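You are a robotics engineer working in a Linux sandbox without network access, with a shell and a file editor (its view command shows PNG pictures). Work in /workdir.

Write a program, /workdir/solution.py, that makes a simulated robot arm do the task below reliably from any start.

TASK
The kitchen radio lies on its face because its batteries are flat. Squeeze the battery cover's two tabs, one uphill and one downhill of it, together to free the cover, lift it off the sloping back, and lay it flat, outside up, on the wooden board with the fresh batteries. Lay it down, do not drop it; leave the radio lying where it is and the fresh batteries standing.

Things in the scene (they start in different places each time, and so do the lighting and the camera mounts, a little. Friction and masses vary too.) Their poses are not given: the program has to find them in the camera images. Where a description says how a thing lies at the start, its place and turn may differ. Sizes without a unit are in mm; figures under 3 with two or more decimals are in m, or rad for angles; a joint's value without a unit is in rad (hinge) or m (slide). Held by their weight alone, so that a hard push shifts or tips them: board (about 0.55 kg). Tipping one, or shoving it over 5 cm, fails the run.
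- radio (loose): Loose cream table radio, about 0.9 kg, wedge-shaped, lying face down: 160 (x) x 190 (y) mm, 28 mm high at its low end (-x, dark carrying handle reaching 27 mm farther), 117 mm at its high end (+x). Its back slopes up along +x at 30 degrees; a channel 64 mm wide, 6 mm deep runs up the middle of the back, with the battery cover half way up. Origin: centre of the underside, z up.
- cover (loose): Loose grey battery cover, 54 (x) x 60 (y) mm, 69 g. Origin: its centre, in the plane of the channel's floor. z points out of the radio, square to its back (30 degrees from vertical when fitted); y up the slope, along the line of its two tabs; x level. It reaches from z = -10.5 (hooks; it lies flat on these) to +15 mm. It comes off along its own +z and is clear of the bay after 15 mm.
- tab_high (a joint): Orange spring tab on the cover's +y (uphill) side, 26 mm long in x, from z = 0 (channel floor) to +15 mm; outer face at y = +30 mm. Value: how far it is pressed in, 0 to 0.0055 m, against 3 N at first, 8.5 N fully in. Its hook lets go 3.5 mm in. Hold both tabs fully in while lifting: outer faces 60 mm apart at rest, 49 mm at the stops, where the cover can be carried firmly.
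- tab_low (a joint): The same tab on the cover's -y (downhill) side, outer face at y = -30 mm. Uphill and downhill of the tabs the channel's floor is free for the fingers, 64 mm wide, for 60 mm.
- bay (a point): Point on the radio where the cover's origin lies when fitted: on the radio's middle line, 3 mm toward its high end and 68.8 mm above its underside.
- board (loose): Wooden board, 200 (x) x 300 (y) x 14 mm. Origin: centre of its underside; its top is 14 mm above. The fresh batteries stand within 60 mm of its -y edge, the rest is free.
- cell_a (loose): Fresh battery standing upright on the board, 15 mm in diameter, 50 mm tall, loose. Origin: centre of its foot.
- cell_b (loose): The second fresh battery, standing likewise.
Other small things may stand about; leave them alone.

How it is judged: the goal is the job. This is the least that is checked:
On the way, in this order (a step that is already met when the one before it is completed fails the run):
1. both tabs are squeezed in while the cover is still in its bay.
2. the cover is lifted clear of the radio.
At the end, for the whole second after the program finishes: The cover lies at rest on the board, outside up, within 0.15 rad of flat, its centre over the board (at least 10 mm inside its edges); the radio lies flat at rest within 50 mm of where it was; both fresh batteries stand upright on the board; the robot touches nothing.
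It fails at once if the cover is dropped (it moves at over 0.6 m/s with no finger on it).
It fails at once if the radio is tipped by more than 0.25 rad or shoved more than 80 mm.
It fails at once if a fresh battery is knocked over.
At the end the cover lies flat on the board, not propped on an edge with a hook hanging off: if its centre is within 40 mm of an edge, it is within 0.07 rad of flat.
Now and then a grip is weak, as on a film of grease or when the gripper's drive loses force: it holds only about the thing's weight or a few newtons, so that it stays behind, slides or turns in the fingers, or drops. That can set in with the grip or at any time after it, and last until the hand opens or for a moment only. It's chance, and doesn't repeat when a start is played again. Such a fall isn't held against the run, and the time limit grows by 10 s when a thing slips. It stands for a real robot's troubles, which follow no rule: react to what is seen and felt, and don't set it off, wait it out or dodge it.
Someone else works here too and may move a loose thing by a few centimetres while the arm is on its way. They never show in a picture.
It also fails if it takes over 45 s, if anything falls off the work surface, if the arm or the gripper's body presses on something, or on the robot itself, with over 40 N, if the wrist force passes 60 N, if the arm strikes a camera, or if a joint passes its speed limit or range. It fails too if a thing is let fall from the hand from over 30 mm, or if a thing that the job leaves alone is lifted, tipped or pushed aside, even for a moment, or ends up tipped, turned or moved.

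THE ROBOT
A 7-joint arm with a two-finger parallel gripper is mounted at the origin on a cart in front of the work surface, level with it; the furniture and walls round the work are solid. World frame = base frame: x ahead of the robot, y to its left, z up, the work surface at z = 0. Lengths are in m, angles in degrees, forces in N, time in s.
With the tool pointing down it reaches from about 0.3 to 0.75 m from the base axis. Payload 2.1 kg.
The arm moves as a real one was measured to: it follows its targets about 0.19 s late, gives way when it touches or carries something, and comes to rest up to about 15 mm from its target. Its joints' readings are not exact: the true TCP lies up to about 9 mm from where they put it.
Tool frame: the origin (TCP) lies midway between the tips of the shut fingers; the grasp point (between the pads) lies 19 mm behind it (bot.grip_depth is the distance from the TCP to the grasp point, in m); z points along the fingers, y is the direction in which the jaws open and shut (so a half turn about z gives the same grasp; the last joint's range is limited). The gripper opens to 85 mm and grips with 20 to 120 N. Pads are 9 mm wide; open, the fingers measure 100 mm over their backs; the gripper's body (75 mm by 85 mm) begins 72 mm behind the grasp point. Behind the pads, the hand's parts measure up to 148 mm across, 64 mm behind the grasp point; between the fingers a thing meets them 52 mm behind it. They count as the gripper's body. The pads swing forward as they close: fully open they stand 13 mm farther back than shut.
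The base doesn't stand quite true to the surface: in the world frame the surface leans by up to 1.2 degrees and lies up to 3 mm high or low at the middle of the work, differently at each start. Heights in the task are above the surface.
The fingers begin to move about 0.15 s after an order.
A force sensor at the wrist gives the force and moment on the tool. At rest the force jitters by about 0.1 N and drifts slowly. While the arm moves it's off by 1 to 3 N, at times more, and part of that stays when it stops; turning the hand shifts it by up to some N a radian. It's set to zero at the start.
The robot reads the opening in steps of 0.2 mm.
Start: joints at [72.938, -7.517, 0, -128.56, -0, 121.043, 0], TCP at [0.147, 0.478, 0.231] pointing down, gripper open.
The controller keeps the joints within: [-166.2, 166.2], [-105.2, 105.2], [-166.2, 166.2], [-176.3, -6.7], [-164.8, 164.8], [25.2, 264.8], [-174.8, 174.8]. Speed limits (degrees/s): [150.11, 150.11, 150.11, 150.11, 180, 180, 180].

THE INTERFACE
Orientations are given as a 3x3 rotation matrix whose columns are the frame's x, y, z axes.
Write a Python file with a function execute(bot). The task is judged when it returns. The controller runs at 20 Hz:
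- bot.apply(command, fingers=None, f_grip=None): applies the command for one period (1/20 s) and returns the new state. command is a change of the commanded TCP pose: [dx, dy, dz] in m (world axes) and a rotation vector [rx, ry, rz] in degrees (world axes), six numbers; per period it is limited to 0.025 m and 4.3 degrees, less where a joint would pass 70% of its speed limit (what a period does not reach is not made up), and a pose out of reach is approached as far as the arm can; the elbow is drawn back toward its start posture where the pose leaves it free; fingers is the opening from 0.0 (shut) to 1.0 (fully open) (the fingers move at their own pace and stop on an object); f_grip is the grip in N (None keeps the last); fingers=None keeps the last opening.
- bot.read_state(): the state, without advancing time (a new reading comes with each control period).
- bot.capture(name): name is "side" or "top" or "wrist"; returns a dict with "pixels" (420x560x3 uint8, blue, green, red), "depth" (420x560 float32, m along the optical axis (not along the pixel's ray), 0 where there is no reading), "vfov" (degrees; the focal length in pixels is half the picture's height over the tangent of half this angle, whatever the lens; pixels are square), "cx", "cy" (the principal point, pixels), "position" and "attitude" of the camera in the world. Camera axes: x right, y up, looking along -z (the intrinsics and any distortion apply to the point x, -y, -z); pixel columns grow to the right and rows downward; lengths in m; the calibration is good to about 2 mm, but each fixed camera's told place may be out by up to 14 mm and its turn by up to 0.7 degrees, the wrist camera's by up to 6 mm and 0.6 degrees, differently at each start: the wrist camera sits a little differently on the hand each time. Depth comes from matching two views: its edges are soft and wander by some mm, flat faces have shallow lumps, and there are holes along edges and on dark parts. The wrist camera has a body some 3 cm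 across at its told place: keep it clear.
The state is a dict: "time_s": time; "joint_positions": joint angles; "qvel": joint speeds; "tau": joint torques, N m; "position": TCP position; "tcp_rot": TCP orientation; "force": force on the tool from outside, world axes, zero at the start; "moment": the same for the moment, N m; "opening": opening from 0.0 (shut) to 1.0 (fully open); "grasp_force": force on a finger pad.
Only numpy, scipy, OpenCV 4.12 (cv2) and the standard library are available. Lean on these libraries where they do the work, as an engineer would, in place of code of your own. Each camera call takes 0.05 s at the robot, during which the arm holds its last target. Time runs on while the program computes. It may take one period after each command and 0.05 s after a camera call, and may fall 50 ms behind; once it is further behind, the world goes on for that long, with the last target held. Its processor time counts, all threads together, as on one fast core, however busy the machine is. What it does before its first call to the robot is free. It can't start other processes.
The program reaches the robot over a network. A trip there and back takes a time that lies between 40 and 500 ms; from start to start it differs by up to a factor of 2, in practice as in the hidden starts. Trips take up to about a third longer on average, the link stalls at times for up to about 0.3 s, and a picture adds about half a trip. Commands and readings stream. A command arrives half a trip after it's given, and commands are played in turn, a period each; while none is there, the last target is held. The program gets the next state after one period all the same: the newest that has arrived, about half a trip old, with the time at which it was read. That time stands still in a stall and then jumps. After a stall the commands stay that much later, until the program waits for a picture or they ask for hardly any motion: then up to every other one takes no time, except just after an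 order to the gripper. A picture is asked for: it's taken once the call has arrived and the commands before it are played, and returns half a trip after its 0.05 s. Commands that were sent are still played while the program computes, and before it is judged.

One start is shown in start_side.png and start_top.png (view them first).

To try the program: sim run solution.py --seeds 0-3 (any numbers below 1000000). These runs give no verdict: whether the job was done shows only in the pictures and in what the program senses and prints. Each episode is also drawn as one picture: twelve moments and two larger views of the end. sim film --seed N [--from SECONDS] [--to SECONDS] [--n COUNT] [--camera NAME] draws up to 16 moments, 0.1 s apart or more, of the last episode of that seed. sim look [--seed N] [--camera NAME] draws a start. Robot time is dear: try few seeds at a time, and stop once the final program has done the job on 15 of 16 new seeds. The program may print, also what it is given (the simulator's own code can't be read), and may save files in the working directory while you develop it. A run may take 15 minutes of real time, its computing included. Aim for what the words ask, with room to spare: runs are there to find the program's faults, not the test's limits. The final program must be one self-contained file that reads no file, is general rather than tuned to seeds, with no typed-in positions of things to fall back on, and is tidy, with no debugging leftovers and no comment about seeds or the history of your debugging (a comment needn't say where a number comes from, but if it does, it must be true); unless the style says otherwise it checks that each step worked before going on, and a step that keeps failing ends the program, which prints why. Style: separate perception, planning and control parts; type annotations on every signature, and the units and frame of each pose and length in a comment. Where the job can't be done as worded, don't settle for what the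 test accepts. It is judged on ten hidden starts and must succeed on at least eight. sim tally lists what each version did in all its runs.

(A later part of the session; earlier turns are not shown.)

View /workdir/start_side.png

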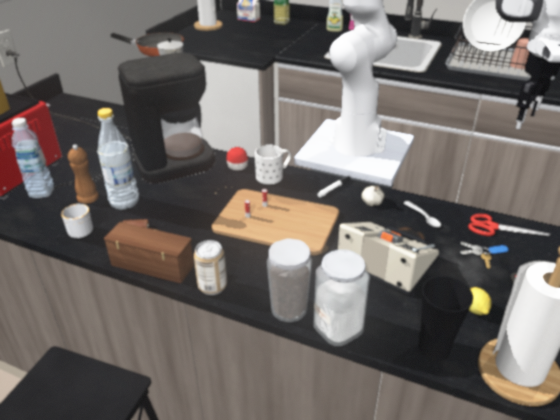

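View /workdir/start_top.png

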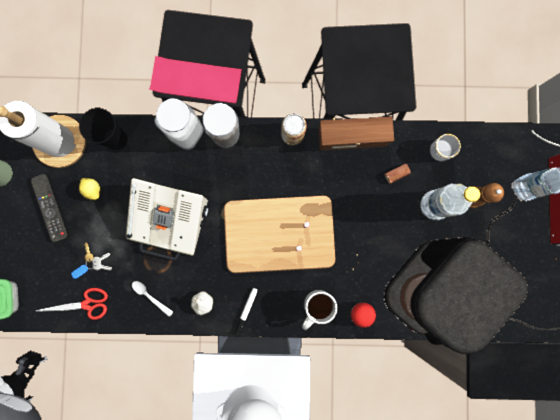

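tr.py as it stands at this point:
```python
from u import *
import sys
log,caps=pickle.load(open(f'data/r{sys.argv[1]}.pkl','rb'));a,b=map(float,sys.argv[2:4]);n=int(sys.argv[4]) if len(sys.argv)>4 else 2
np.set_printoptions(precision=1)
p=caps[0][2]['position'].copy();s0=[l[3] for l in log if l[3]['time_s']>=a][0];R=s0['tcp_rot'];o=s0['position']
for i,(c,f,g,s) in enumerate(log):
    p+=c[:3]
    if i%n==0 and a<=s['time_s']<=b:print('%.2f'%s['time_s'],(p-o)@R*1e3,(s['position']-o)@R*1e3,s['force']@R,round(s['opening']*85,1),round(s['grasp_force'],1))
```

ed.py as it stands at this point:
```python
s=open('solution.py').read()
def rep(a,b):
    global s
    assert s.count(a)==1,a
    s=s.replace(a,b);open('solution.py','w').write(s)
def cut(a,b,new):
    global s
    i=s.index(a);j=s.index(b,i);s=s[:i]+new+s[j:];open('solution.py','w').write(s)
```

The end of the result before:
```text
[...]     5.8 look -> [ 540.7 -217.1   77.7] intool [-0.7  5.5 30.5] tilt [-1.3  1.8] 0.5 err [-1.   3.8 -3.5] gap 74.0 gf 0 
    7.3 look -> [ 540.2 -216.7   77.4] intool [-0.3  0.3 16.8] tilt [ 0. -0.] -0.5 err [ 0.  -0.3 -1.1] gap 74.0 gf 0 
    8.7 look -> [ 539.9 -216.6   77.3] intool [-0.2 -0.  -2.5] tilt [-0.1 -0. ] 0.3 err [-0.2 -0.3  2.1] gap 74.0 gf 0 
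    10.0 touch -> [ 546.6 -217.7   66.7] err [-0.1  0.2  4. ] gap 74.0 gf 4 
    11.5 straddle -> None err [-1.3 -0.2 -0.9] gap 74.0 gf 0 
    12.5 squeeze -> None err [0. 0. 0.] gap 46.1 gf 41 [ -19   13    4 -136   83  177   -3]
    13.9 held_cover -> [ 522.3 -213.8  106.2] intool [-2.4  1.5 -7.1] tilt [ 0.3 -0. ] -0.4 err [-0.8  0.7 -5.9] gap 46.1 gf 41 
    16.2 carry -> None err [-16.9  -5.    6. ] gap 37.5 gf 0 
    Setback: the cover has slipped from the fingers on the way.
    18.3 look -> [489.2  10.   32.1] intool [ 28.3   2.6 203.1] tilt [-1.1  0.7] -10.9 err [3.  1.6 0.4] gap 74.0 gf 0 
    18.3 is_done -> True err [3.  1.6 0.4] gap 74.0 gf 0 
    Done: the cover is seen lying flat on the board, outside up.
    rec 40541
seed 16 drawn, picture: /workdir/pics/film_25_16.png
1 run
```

```bash
cd /workdir; python3 -c "
import cv2,numpy as np
cv2.imwrite('m.png',np.vstack([cv2.imread(f'pics/film_{k}.png')[675:] for k in('23_13','24_15','25_16')]))"; python3 tr.py 44926 22.5 25 3; sed -n '/- control/,$p' solution.py
```

View /workdir/m.png

```text
22.52 [ 3.6 -0.3  4.1] [0. 0. 0.] [-0.5 -4.   0.6] 74.0 0.0
22.68 [ 3.4 -0.2  3.7] [ 0.1 -0.6  0.6] [-0.5 -3.8  1.2] 74.0 0.0
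22.82 [ 3.4 -0.2  2.9] [ 1.3 -0.8  0.7] [-0.6 -3.8  1.3] 73.4 0.0
22.97 [ 3.4 -0.2  2.2] [ 1.6 -0.9  0.4] [-0.5 -3.8  1.2] 66.9 0.0
23.07 [ 3.4 -0.2  1.4] [ 1.6 -1.2  0. ] [-0.9 -3.9  1.4] 61.9 0.0
23.27 [ 3.4 -0.2  0.9] [ 2.2 -4.8 -1.5] [-0.4 -4.  -5.5] 52.6 8.5
23.43 [ 3.4 -0.2  0.9] [ 2.2 -5.  -1.8] [-0.9 -4.2 -4.7] 51.8 9.9
23.57 [ 3.4 -0.2  0.9] [ 2.8 -7.7 -3. ] [-0.5 -3.1 -5.2] 46.2 40.0
23.71 [ 5.1 -6.9 -0.2] [ 2.8 -7.6 -3.1] [-0.5 -4.5 -2.1] 46.2 40.4
23.71 [ 5.1 -7.8 -2.3] [ 2.8 -7.6 -3.1] [-0.5 -4.5 -2.1] 46.2 40.4
24.02 [ 5.  -9.6 -6.6] [ 3.  -7.8 -3. ] [-0.5 -2.6 -4.1] 46.2 40.9
24.17 [  5.1 -12.1 -12.4] [ 3.  -7.9 -3. ] [-0.2 -2.3 -0.5] 46.1 40.7
24.32 [  5.7 -14.8 -18.9] [ 0.9 -9.9 -4.4] [-0.9 -3.6  2. ] 46.1 41.0
24.48 [  7.9 -16.3 -25.5] [ -0.9 -14.2  -9. ] [-0.2 -2.8  1.6] 46.1 41.0
24.62 [ 10.1 -16.5 -31.1] [ -1.2 -19.3 -16.2] [-0.3 -3.4  2.1] 46.1 41.0
24.77 [ 11.2 -16.  -34.7] [  0.9 -22.1 -22.9] [-0.1 -3.4  1.3] 46.1 41.0
24.92 [ 10.9 -15.3 -35.8] [  3.1 -23.4 -27.7] [-1.3 -3.7  1.2] 46.1 41.0
# ------------------------------------------------------------------- control

GRIP_FORCE = 40.0    # N
TOUCH_FORCE = 1.6    # N, change of force that counts as contact
BUMP_FORCE = 8.0     # N, change of force that counts as a collision in free motion
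TOUCH_SPEED = 0.012  # m/s
LAG = 7              # periods from giving a target to reading the arm there
TRIM_GAIN = 0.10     # share of the pose error that is added to the command for good, each period
PULL_GAIN = 0.5      # share of the position error that is added to the command while it lasts


class Arm:
    """Moves the TCP along a reference, trimming the command so that the soft arm really gets there."""

    def __init__(self, bot: Any) -> None:
        self._bot = bot
        self._state = bot.read_state()
        self._fresh = True                     # whether the last period brought a new reading
        self._references = [self.pose] * LAG   # world frame, oldest first
        self._forces = [self._state["force"]]  # N, world axes, oldest first
        self._pull = np.zeros(3)               # m, world axes, the command's proportional part

    @property
    def pose(self) -> Pose:
        """The TCP as read, world frame."""
        return Pose(np.asarray(self._state["position"]), np.asarray(self._state["tcp_rot"]))

    @property
    def reference(self) -> Pose:
        """Where the TCP is meant to be, world frame."""
        return self._references[-1]

    @property
    def gap(self) -> float:
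        """The jaws' opening, m."""
        return self._state["opening"] * STROKE

    def force(self, periods: int) -> Array:
        """Force on the tool (N, world axes), averaged over the last periods."""
        return np.mean(self._forces[-periods:], axis=0)

    def is_empty(self) -> bool:
        """Whether the jaws have shut further than the cover would let them."""
        return self.gap < 0.040

    def is_squeezing(self) -> bool:
        """Whether the jaws stand firmly on both tabs' stops."""
        return 0.043 < self.gap < 0.051 and self._state["grasp_force"] > 12.0

    def step(self, reference: Pose, gap: Optional[float] = None, trim: bool = True) -> None:
        """One period toward reference (world frame) and gap (m).

        The lag is not known exactly, so errors are trimmed only in slow motion, and only across it.
        """
        due, now = self._references[0], self.pose
        shift, turn = reference.p - self.reference.p, turn_between(self.reference.R, reference.R)
        motion = reference.p - due.p
        slow = np.linalg.norm(motion) < 0.02 and np.linalg.norm(turn_between(due.R, reference.R)) < 0.03
        pull = self._pull if slow else 0.8 * self._pull
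        if trim and slow and self._fresh:
            error = np.clip(due.p - now.p, -0.03, 0.03)
            if np.linalg.norm(motion) > 0.0002:
                error -= unit(motion) * (error @ unit(motion))
            pull = (pull + PULL_GAIN * np.clip(error, -0.008, 0.008)) / 2
            shift = shift + TRIM_GAIN * error
            turn = turn + TRIM_GAIN * np.clip(turn_between(now.R, due.R), -0.1, 0.1)
        state = self._bot.apply(np.r_[shift + pull - self._pull, np.degrees(turn)],
                                fingers=None if gap is None else gap / STROKE,
                                f_grip=None if gap is None else GRIP_FORCE)
        self._fresh = state["time_s"] > self._state["time_s"]
        self._state, self._pull = state, pull
        self._references = self._references[1:] + [reference]
        self._forces = self._forces[-9:] + [state["force"]]

    def wait(self, seconds: float) -> None:
        """Hold the command as it is, so that the arm yields to whatever it touches."""
        for _ in range(round(seconds / PERIOD)):
            self.step(self.reference, trim=False)

    def relax(self) -> None:
        """Take the place where contact has put the TCP as the reference."""
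        self.step(Pose(self.pose.p, self.reference.R), trim=False)
        self._references = [self.reference] * LAG

    def move(self, goal: Pose, speed: float, via: Sequence[Array] = (),
             stop: Optional[Callable[[], bool]] = None) -> bool:
        """Go smoothly through via (m) to goal (world frame) at up to speed (m/s); False if stop cut in."""
        for reference in trajectory(self.reference, via, goal, speed):
            self.step(reference)
            if stop is not None and stop():
                return False
        return True

    def settle(self, tolerance: float, timeout: float = 1.5) -> None:
        """Hold until the TCP stays within tolerance (m) of the reference, for at most timeout (s)."""
        calm = 0
        for _ in range(round(timeout / PERIOD)):
            self.step(self.reference)
            close = (np.linalg.norm(self.reference.p - self.pose.p) < tolerance
                     and np.linalg.norm(turn_between(self.pose.R, self.reference.R)) < 10 * tolerance)
            calm = calm + self._fresh if close else 0
            if calm >= 3:
                return

    def force_guard(self, direction: Array, limit: float) -> Callable[[], bool]:
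        """A test for more than limit (N) of new resistance to motion along direction (world axes)."""
        before = self.force(5)
        return lambda: bool((before - self.force(2)) @ direction > limit)

    def touch(self, direction: Array, limit: Array) -> Optional[Array]:
        """Creep along direction, no further than limit; the TCP at contact, or None. All m, world frame."""
        touching = self.force_guard(direction, TOUCH_FORCE)
        while (self.pose.p - limit) @ direction < 0 and (self.reference.p - limit) @ direction < 0.015:
            advance = TOUCH_SPEED * PERIOD if self._fresh else 0.0
            self.step(self.reference.shifted(advance * direction))
            if touching():
                return self.pose.p
        return None

    def set_gap(self, gap: float) -> None:
        """Order the jaws to gap (m) at their own pace."""
        self.step(self.reference, gap, trim=False)

    def ease_gap(self, gap: float, seconds: float, back_off: float = 0.0) -> None:
        """Bring the jaws slowly to gap (m) while drawing back by back_off (m) along tool -z."""
        count = round(seconds / PERIOD)
        for between in np.linspace(self.gap, gap, count + 1)[1:]:
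            self.step(self.reference.backed(back_off / count), between, trim=False)


# ------------------------------------------------------------------- the job

OPEN_GAP = 0.074      # m, jaws straddling the tabs
SQUEEZED_GAP = 0.049  # m, tabs at their stops
TIP_HEIGHT = 0.003    # m, cover z of the fingertips in the grip
ATTEMPTS = 5


class Job:
    """The sequence of steps, each checked before the next."""

    def __init__(self, bot: Any) -> None:
        self.arm = Arm(bot)
        self.home = self.arm.pose  # world frame; clear of the overhead camera's view of the work
        self.cameras = Cameras(bot, self.home)
        self.bay, self.board = self.survey()  # bay: the fitted cover's pose, world frame
        self.depth_error = 0.0  # m along tool z by which things are nearer than the wrist camera shows

    def survey(self) -> tuple[Pose, Board]:
        """The fitted cover's rough pose (world frame) and the board, from overhead."""
        for _ in range(ATTEMPTS):
            view = self.cameras.top()
            cover, board = spot_fitted_cover(view), find_board(view)
            if cover is not None and board is not None:
                return cover, board
        raise StepFailed("the overhead camera does not show both the cover and the board")

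    def look(self) -> Optional[Pose]:
        """The resting cover's pose (world frame) if the wrist camera shows it from here."""
        return find_resting_cover(self.cameras.wrist()) or find_resting_cover(self.cameras.wrist())

    def approach(self, cover: Pose) -> None:
        """Swing from home to above the cover (world frame), pointing down so that the elbow stays upright."""
        hover = viewing_pose(cover.p, grasp_pose(cover), CARRY_HEIGHT)
        self.arm.move(hover, 0.45, [swing_point(self.home.p, hover.p)])
        self.arm.settle(0.012, 0.8)

    def travel(self, goal: Pose) -> None:
        """Take the empty hand to goal (world frame), rising first if it lies off to the side."""
        here = self.arm.reference.p
        height = max(here[2], goal.p[2], CARRY_HEIGHT)
        if np.linalg.norm((goal.p - here)[:2]) > 0.08:
            self.arm.move(Pose(np.r_[goal.p[:2], height], goal.R), 0.35, [np.r_[here[:2], height]])
        if not self.arm.move(goal, 0.12, stop=self.arm.force_guard(-UP, BUMP_FORCE)):
            raise StepFailed("the hand met something on its way")
        self.arm.settle(0.008, 1.0)

    def locate(self, near: Array) -> Pose:
        """The cover's pose (world frame): from here, else from over near (m, world), else from overhead."""
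        cover = self.look()
        if cover is None:
            self.travel(viewing_pose(near, self.arm.reference, 0.22))
            cover = self.look()
        if cover is None:
            self.travel(self.home)
            place = spot_loose_cover(self.cameras.top(), near)
            if place is not None:
                self.approach(Pose(place, axes(UP, np.cross(UP, place))))
                cover = self.look()
        if cover is None:
            raise StepFailed("the cover is not seen lying outside up anywhere")
        return cover

    def line_up(self, cover: Pose) -> Pose:
        """Bring the open fingers just over the tabs; the grasp pose (world frame) as seen from there."""
        if angle_between(cover.R[:, 2], UP) > np.radians(50.0):
            raise StepFailed("the cover lies too steeply to be gripped")
        self.arm.set_gap(OPEN_GAP)
        grasp = grasp_pose(cover, self.arm.reference)
        for _ in range(ATTEMPTS):
            close = self.is_lined_up(grasp, 0.02, 0.2)
            self.travel(grasp.backed(0.018 if close else 0.035))
            if close:
                self.arm.settle(0.002)
            cover = self.look()
            if cover is None:
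                raise StepFailed("the cover went out of sight during the approach")
            grasp = grasp_pose(cover, grasp)
            if close and self.is_lined_up(grasp, 0.0035, 0.07):
                return grasp
        raise StepFailed("the fingers do not line up with the tabs")

    def is_lined_up(self, grasp: Pose, offset: float, turn: float) -> bool:
        """Whether the hand is within offset (m) of the z axis of grasp (world frame) and within turn (rad)."""
        return bool(np.linalg.norm(grasp.to_local(self.arm.pose.p)[:2]) < offset
                    and np.linalg.norm(turn_between(self.arm.pose.R, grasp.R)) < turn)

    def straddle(self, grasp: Pose, fitted: bool) -> None:
        """Lower the fingers beside the tabs at grasp (world frame); if fitted, feel for the channel's floor."""
        inward = grasp.R[:, 2]
        on_floor = grasp.backed(-pad_setback(OPEN_GAP))  # world frame, fingertips at cover z = 0
        blocked = self.arm.force_guard(inward, 2.5)
        self.arm.move(on_floor.backed(self.depth_error + 0.005), 0.04, stop=blocked)
        self.arm.settle(0.003, 0.3)
        cover = self.look()
        if cover is not None:
            miss = grasp.to_local(cover.p) * [1, 1, 0]  # m, tool frame
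            if np.linalg.norm(miss) > 0.006:
                raise StepFailed("the cover has moved from between the fingers")
            on_floor = on_floor.shifted(grasp.R @ miss)
        contact = self.arm.pose.p if blocked() else None
        if fitted and contact is None:
            contact = self.arm.touch(inward, on_floor.backed(-0.008).p)
        if contact is not None:
            early = -on_floor.to_local(contact)[2]
            if early > 0.009:
                raise StepFailed("the fingers met something on their way down beside the tabs")
            if fitted:
                self.depth_error = early
        swing = pad_setback(OPEN_GAP) - pad_setback(SQUEEZED_GAP)
        self.arm.step(on_floor.backed(self.depth_error + swing))
        self.arm.settle(0.0018, 2.0)

    def squeeze(self) -> None:
        """Press both tabs to their stops, letting them centre the hand."""
        self.arm.ease_gap(SQUEEZED_GAP - 0.004, 0.6, TIP_HEIGHT)
        self.arm.set_gap(0.0)
        self.arm.wait(0.3)
        for _ in range(14):
            self.arm.wait(PERIOD)
            if self.arm.is_squeezing():
                self.arm.relax()
                return
        raise StepFailed(f"the tabs are not held at their stops (jaws {self.arm.gap * 1000:.0f} mm apart)")

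    def held_cover(self, view: View) -> Pose:
        """The cover's pose (world frame) in a wrist picture, provided that it is between the fingers."""
        cover = find_cover(view)
        if (self.arm.is_empty() or cover is None
                or np.linalg.norm(cover.p - self.cameras.tool_at(view).p) > 0.022):
            raise StepFailed("the cover has slipped from the fingers")
        return cover

    def pick(self, cover: Pose) -> None:
        """Grip the cover (world frame) by its tabs and lift it: square out of the bay, else straight up."""
        fitted = is_fitted(cover, self.bay)
        grasp = self.line_up(cover)
        self.straddle(grasp, fitted)
        outward = -grasp.R[:, 2] if fitted else UP
        caught = self.arm.force_guard(outward, 6.0)
        self.squeeze()
        if not self.arm.move(self.arm.reference.shifted(0.036 * outward), 0.05, stop=caught):
            self.arm.relax()
            raise StepFailed("the cover is caught and does not lift")
        self.arm.settle(0.01, 0.6)
        self.held_cover(self.cameras.wrist())

    def carry(self) -> Array:
        """Carry the cover to just over a free spot of the board; the spot (m, world frame)."""
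        self.board = track_board(self.cameras.top(), self.board) or self.board
        start = self.arm.reference
        spot = choose_spot(self.board, self.bay.p, start.p)
        over = viewing_pose(spot, start, CARRY_HEIGHT)
        raised = start.shifted((CARRY_HEIGHT - start.p[2]) * UP)
        detour = detour_point(raised.p, over.p, self.board)
        if not (self.arm.move(raised, 0.2, stop=self.arm.is_empty)
                and self.arm.move(over, 0.3, [detour], self.arm.is_empty)):
            raise StepFailed("the cover has slipped from the fingers on the way")
        self.arm.settle(0.015)
        view = self.cameras.wrist()
        cover = self.held_cover(view)
        self.board = track_board(view, self.board) or self.board
        spot = choose_spot(self.board, self.bay.p, spot)
        goal = laying_pose(spot, self.cameras.tool_at(view), cover)
        self.arm.move(goal.shifted(0.012 * UP), 0.18, [goal.p + 0.08 * UP], self.arm.is_empty)
        self.arm.settle(0.003, 1.0)
        return spot

    def lay_down(self, spot: Array) -> None:
        """Level the cover if it has turned in the fingers, and lower it until it touches spot (m, world)."""
        view = self.cameras.wrist()
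        cover = self.held_cover(view)
        if angle_between(cover.R[:, 2], UP) > 0.1:
            self.arm.move(laying_pose(spot, self.cameras.tool_at(view), cover).shifted(0.012 * UP), 0.05)
            self.arm.settle(0.003, 1.0)
        if self.arm.touch(-UP, spot - 0.008 * UP) is None:
            raise StepFailed("the board was not felt under the cover")
        self.arm.relax()

    def let_go(self) -> None:
        """Open the fingers gently and draw them back along their own axis."""
        if self.arm.is_empty():
            self.arm.move(self.arm.reference.backed(0.015), 0.15)
        self.arm.ease_gap(OPEN_GAP, 0.5)
        for _ in range(20):
            self.arm.wait(PERIOD)
            if self.arm.gap > OPEN_GAP - 0.003:
                break
        self.arm.move(self.arm.reference.backed(0.06), 0.15)
        self.arm.settle(0.008, 0.6)

    def is_done(self, cover: Pose) -> bool:
        """Whether the released cover (world frame) lies well on the board as that is seen now."""
        if inside_board(self.board.pose.to_local(cover.p)) < -0.03:
            return False
        return lies_well(cover, track_board(self.cameras.wrist(), self.board) or self.board)

    def run(self) -> None:
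        self.approach(self.bay)
        cover = self.bay = self.locate(self.bay.p)
        for _ in range(ATTEMPTS):
            trouble = "the cover does not lie flat on the board"
            try:
                self.pick(cover)
                self.lay_down(self.carry())
            except StepFailed as failure:
                trouble = str(failure)
                print(f"Setback: {trouble}.")
            last_place = self.arm.pose.p
            self.let_go()
            cover = self.locate(last_place)
            if self.is_done(cover):
                return
        raise StepFailed(f"after {ATTEMPTS} attempts, {trouble}")


def execute(bot: Any) -> None:
    try:
        Job(bot).run()
        print("Done: the cover is seen lying flat on the board, outside up.")
    except StepFailed as failure:
        print(f"Gave up: {failure}.")
```

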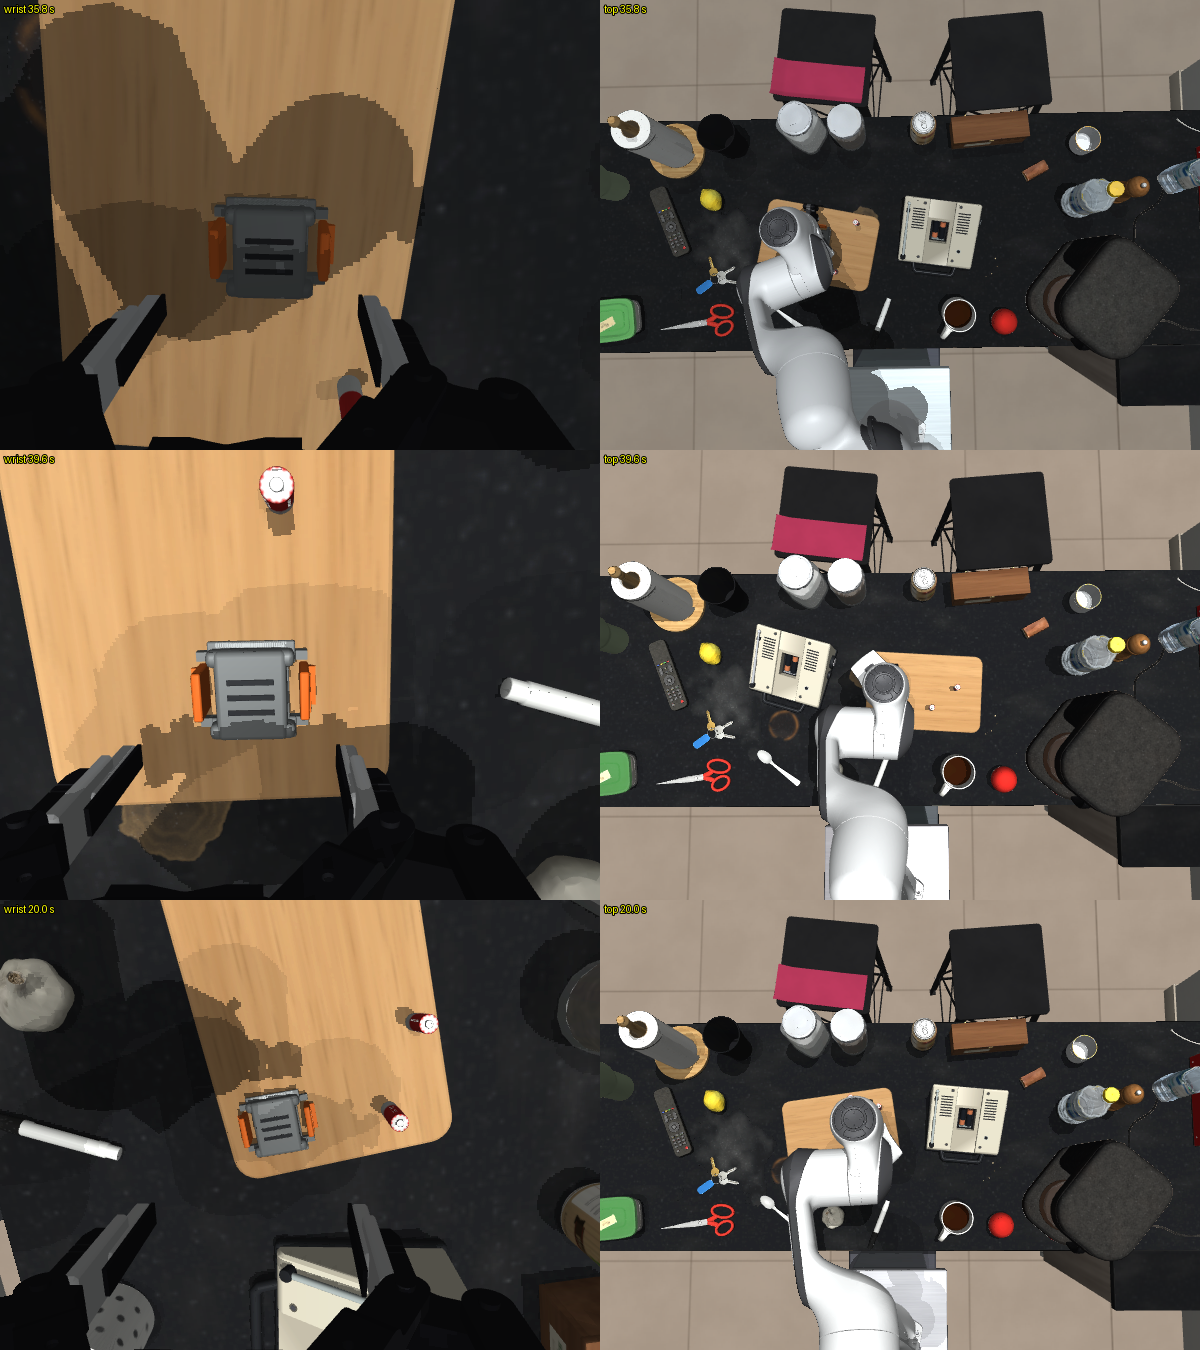

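```bash
cd /workdir; python3 - <<'E'
from ed import *
cut("    def held_cover","    def pick",'''    def held_cover(self, view: View) -> Pose:
        """The held cover's pose (world frame) in a wrist picture; if felt but not seen, taken to hang low."""
        tool, cover = self.cameras.tool_at(view), find_cover(view)
        if self.arm.is_empty() or (cover is not None and np.linalg.norm(cover.p - tool.p) > 0.028):
            raise StepFailed("the cover has slipped from the fingers")
        return cover or tool @ Pose(np.array([0.0, 0.0, 0.02]), np.diag([-1.0, 1.0, -1.0]))

''')
rep("    def settle(self",'''    def guarded_move(self, goal: Pose, speed: float, guard: Callable[[], bool]) -> bool:
        """Go straight to goal (world frame) at up to speed (m/s); if guard trips, stop pushing: False."""
        arrived = self.move(goal, speed, stop=guard)
        if not arrived:
            self.relax()
        return arrived

    def settle(self''')
rep("self.arm.move(goal, 0.12, stop=","self.arm.guarded_move(goal, 0.12, ")
rep("self.arm.move(on_floor.backed(self.depth_error + 0.005), 0.04, stop=blocked)","self.arm.guarded_move(on_floor.backed(self.depth_error + 0.005), 0.04, blocked)")
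rep('''self.arm.move(self.arm.reference.shifted(0.036 * outward), 0.05, stop=caught):
            self.arm.relax()
''','''self.arm.guarded_move(self.arm.reference.shifted(0.036 * outward), 0.05, caught):
''')
E
awk 'length>112' solution.py; sim run solution.py --seeds 200-207
```

```text
seed 200: ran (24.12 s)
  peaks (forces smoothed over 0.04 s; joint_speed as a share of its limit): {'wrist_N': 6.13, 'joint_speed': 0.69}
  printed:
    Done: the cover is seen lying flat on the board, outside up.
seed 201: ran (22.02 s)
  peaks (forces smoothed over 0.04 s; joint_speed as a share of its limit): {'wrist_N': 4.14, 'joint_speed': 0.53}
  printed:
    Done: the cover is seen lying flat on the board, outside up.
seed 202: ran (21.33 s)
  peaks (forces smoothed over 0.04 s; joint_speed as a share of its limit): {'wrist_N': 5.79, 'joint_speed': 0.7}
  printed:
    Done: the cover is seen lying flat on the board, outside up.
seed 203: ran (23.63 s)
  peaks (forces smoothed over 0.04 s; joint_speed as a share of its limit): {'wrist_N': 4.26, 'joint_speed': 0.66}
  printed:
    Done: the cover is seen lying flat on the board, outside up.
seed 204: ran (23.25 s)
  peaks (forces smoothed over 0.04 s; joint_speed as a share of its limit): {'wrist_N': 4.06, 'joint_speed': 0.69}
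  printed:
    Done: the cover is seen lying flat on the board, outside up.
seed 205: ran (23.85 s)
  peaks (forces smoothed over 0.04 s; joint_speed as a share of its limit): {'wrist_N': 4.39, 'joint_speed': 0.68}
  printed:
    Done: the cover is seen lying flat on the board, outside up.
seed 206: ran (21.63 s)
  peaks (forces smoothed over 0.04 s; joint_speed as a share of its limit): {'wrist_N': 4.25, 'joint_speed': 0.66}
  printed:
    Done: the cover is seen lying flat on the board, outside up.
seed 207: ran (22.5 s)
  peaks (forces smoothed over 0.04 s; joint_speed as a share of its limit): {'wrist_N': 4.02, 'joint_speed': 0.69}
  printed:
    Done: the cover is seen lying flat on the board, outside up.
seed 200 drawn, picture: /workdir/pics/film_33_200.png
seed 201 drawn, picture: /workdir/pics/film_33_201.png
seed 202 drawn, picture: /workdir/pics/film_33_202.png
seed 203 drawn, picture: /workdir/pics/film_33_203.png
seed 204 drawn, picture: /workdir/pics/film_33_204.png
seed 205 drawn, picture: /workdir/pics/film_33_205.png
seed 206 drawn, picture: /workdir/pics/film_33_206.png
seed 207 drawn, picture: /workdir/pics/film_33_207.png
8 run
```

```bash
cd /workdir; cat > ends.py <<'E'
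import cv2,numpy as np,glob,sys,subprocess
T=[]
for s in range(int(sys.argv[1]),int(sys.argv[1])+8):
    a=cv2.imread(subprocess.check_output(f'sim look --seed {s} --camera top',shell=True,text=True).split()[1])
    f=cv2.imread(sorted(glob.glob(f'pics/film_*_{s}.png'))[-1])[675:]
    e=cv2.resize(f[:,600:],(560,420))
    T.append(np.hstack([a[90:340,90:420],e[90:340,90:420],cv2.resize(f[:,:600],(333,250))]))
cv2.imwrite('m.png',np.vstack([np.hstack(T[i:i+2]) for i in range(0,8,2)]))
E
python3 ends.py 200
```

View /workdir/m.png

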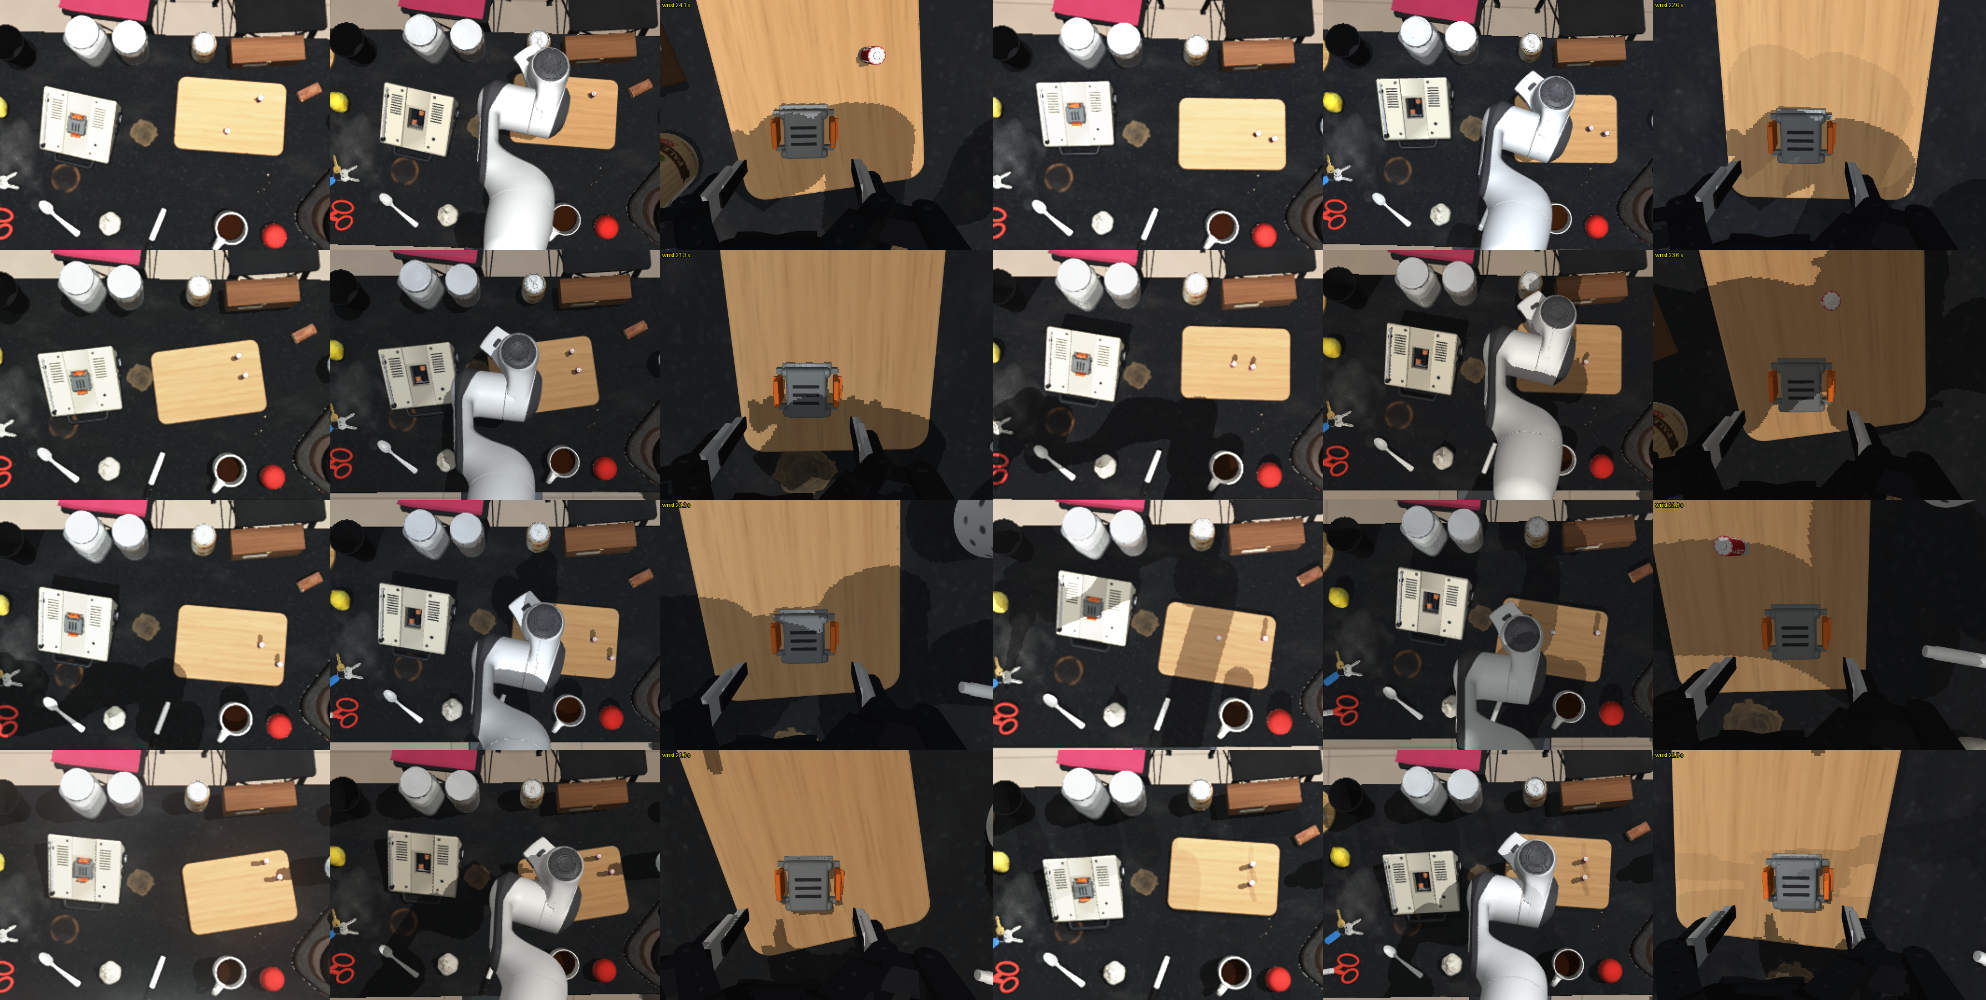

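```bash
cd /workdir; sim run solution.py --seeds 208-215 | grep -v drawn; python3 ends.py 208
```

View /workdir/m.png

```text
seed 208: ran (23.62 s)
  peaks (forces smoothed over 0.04 s; joint_speed as a share of its limit): {'wrist_N': 4.54, 'joint_speed': 0.63}
  printed:
    Done: the cover is seen lying flat on the board, outside up.
seed 209: ran (24.16 s)
  peaks (forces smoothed over 0.04 s; joint_speed as a share of its limit): {'wrist_N': 4.1, 'joint_speed': 0.61}
  printed:
    Done: the cover is seen lying flat on the board, outside up.
seed 210: ran (24.78 s)
  peaks (forces smoothed over 0.04 s; joint_speed as a share of its limit): {'wrist_N': 5.11, 'joint_speed': 0.69}
  printed:
    Done: the cover is seen lying flat on the board, outside up.
seed 211: ran (22.13 s)
  peaks (forces smoothed over 0.04 s; joint_speed as a share of its limit): {'wrist_N': 9.04, 'joint_speed': 0.69}
  printed:
    Done: the cover is seen lying flat on the board, outside up.
seed 212: ran (25.1 s)
  peaks (forces smoothed over 0.04 s; joint_speed as a share of its limit): {'wrist_N': 5.64, 'joint_speed': 0.69}
  printed:
    Done: the cover is seen lying flat on the board, outside up.
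seed 213: ran (24.02 s)
  peaks (forces smoothed over 0.04 s; joint_speed as a share of its limit): {'wrist_N': 5.97, 'joint_speed': 0.69}
  printed:
    Done: the cover is seen lying flat on the board, outside up.
seed 214: ran (25.82 s)
  peaks (forces smoothed over 0.04 s; joint_speed as a share of its limit): {'wrist_N': 4.5, 'joint_speed': 0.68}
  printed:
    Done: the cover is seen lying flat on the board, outside up.
seed 215: ran (24.42 s)
  peaks (forces smoothed over 0.04 s; joint_speed as a share of its limit): {'wrist_N': 6.32, 'joint_speed': 0.5}
  printed:
    Done: the cover is seen lying flat on the board, outside up.
8 run
```

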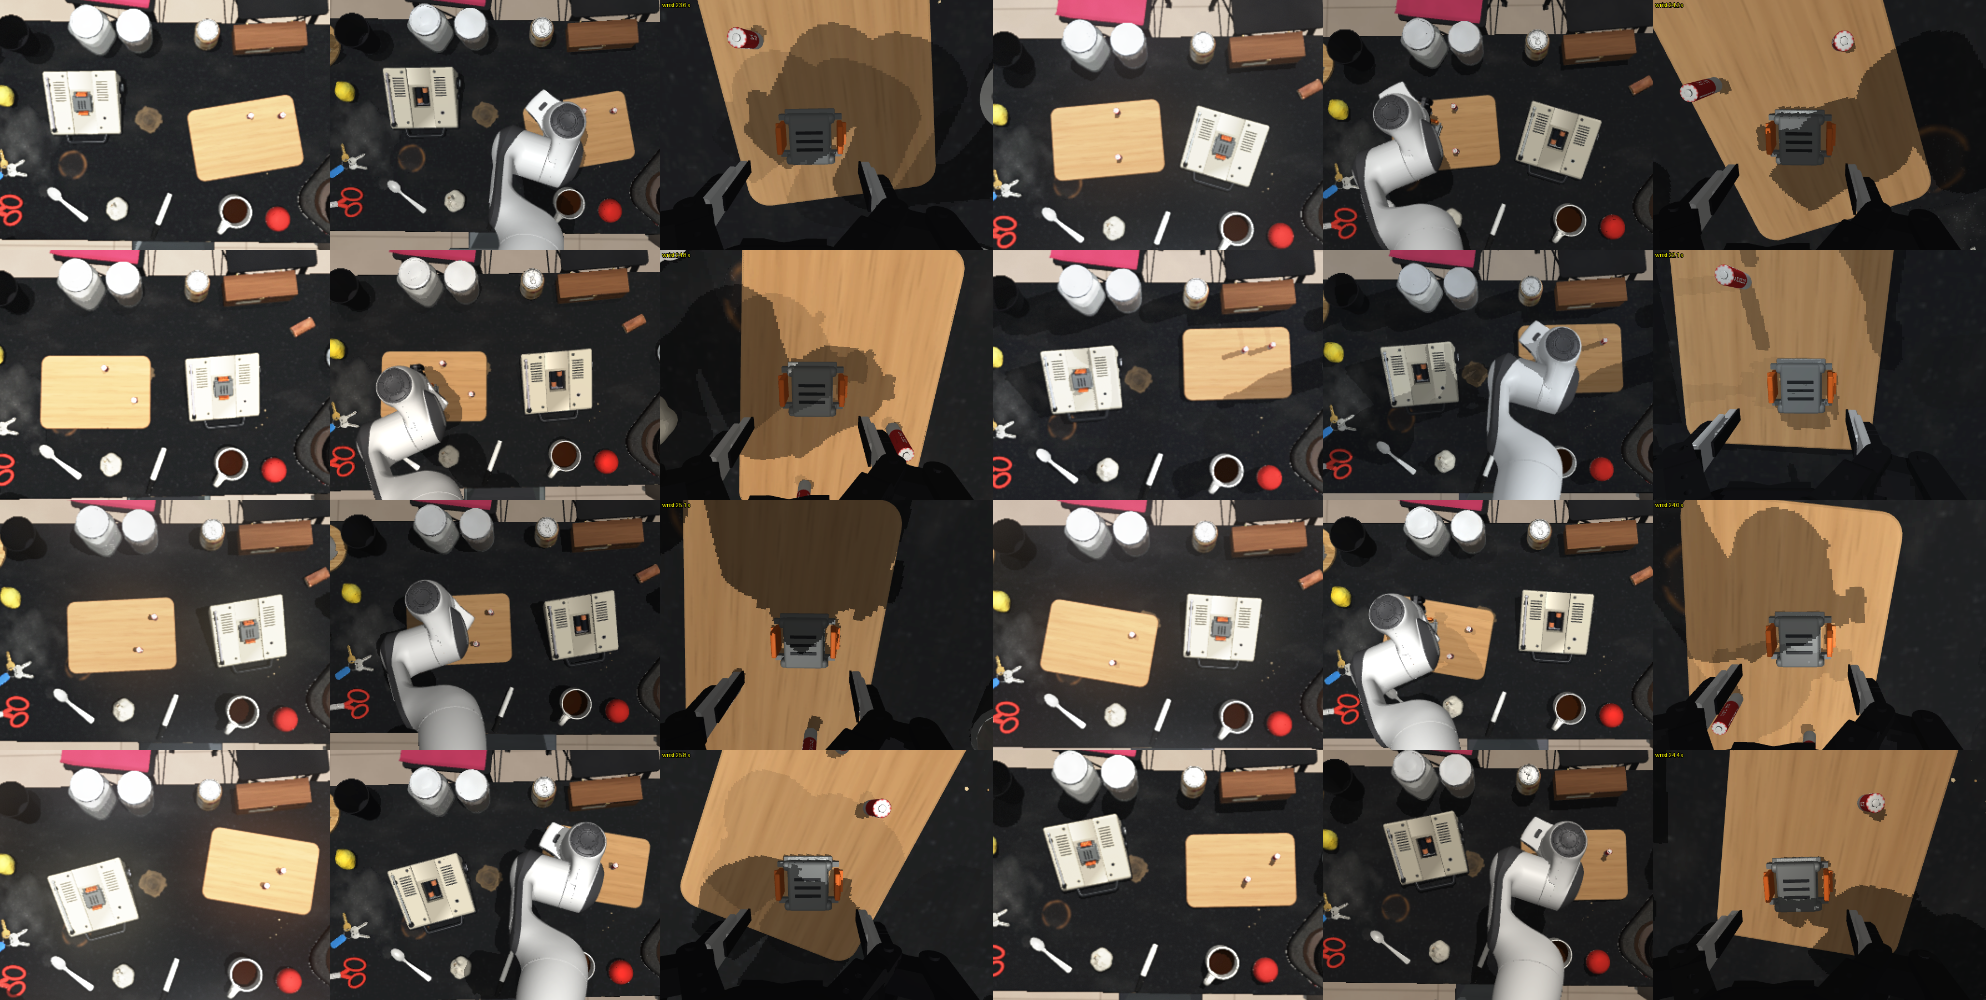

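```bash
cd /workdir; sim tally; grep -nE "seed|pickle|open\(|debug" solution.py; python3 - <<'E'
import ast,re
s=open('solution.py').read();t=ast.parse(s)
F=[f for f in ast.walk(t) if isinstance(f,ast.FunctionDef)]
print('unannotated',[f.name for f in F if f.returns is None or any(a.annotation is None and a.arg!='self' for a in f.args.args)])
print('unused',[n for n in [f.name for f in F]+re.findall(r'^([A-Z_]+) =',s,re.M) if len(re.findall(rf'\b{n}\b',s))<2])
E
mkdir -p scratch; for f in *.py *.sh m*.png data looks; do [ $f != solution.py ] && mv $f scratch/; done; ls
```

```text
version 1, grab.py: 4 runs, on seeds 0-3; peak wrist force 0 N, highest fall 0 mm, largest shift of a thing to be left alone 0 mm
version 2, dev.py: 1 runs, on seeds 1; peak wrist force 10 N, highest fall 0 mm, largest shift of a thing to be left alone 14 mm
version 3, dev.py: 2 runs, on seeds 0-1; peak wrist force 6 N, highest fall 1 mm, largest shift of a thing to be left alone 3 mm
version 4, dev.py: 6 runs, on seeds 2-7; peak wrist force 8 N, highest fall 0 mm, largest shift of a thing to be left alone 4 mm
version 5, dev.py: 6 runs, on seeds 7-12; peak wrist force 8 N, highest fall 0 mm, largest shift of a thing to be left alone 1 mm
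version 6, devi.py: 1 runs, on seeds 11; peak wrist force 4 N, highest fall 1 mm, largest shift of a thing to be left alone 0 mm
version 7, devi.py: 1 runs, on seeds 13; peak wrist force 9 N, highest fall 16 mm, largest shift of a thing to be left alone 36 mm
version 8, devi.py: 1 runs, on seeds 14; peak wrist force 5 N, highest fall 93 mm, largest shift of a thing to be left alone 0 mm
version 9, devi.py: 1 runs, on seeds 13; peak wrist force 11 N, highest fall 16 mm, largest shift of a thing to be left alone 1 mm
version 10, devi.py: 1 runs, on seeds 15; peak wrist force 8 N, highest fall 35 mm, largest shift of a thing to be left alone 5 mm
version 11, devi.py: 1 runs, on seeds 16; peak wrist force 4 N, highest fall 85 mm, largest shift of a thing to be left alone 0 mm
version 12, solution.py as it stands: 16 runs, on seeds 200-215; peak wrist force 9 N, highest fall 1 mm, largest shift of a thing to be left alone 1 mm
unannotated []
unused ['execute', '__matmul__']
pics
scratch
solution.py
start_side.png
start_top.png
```

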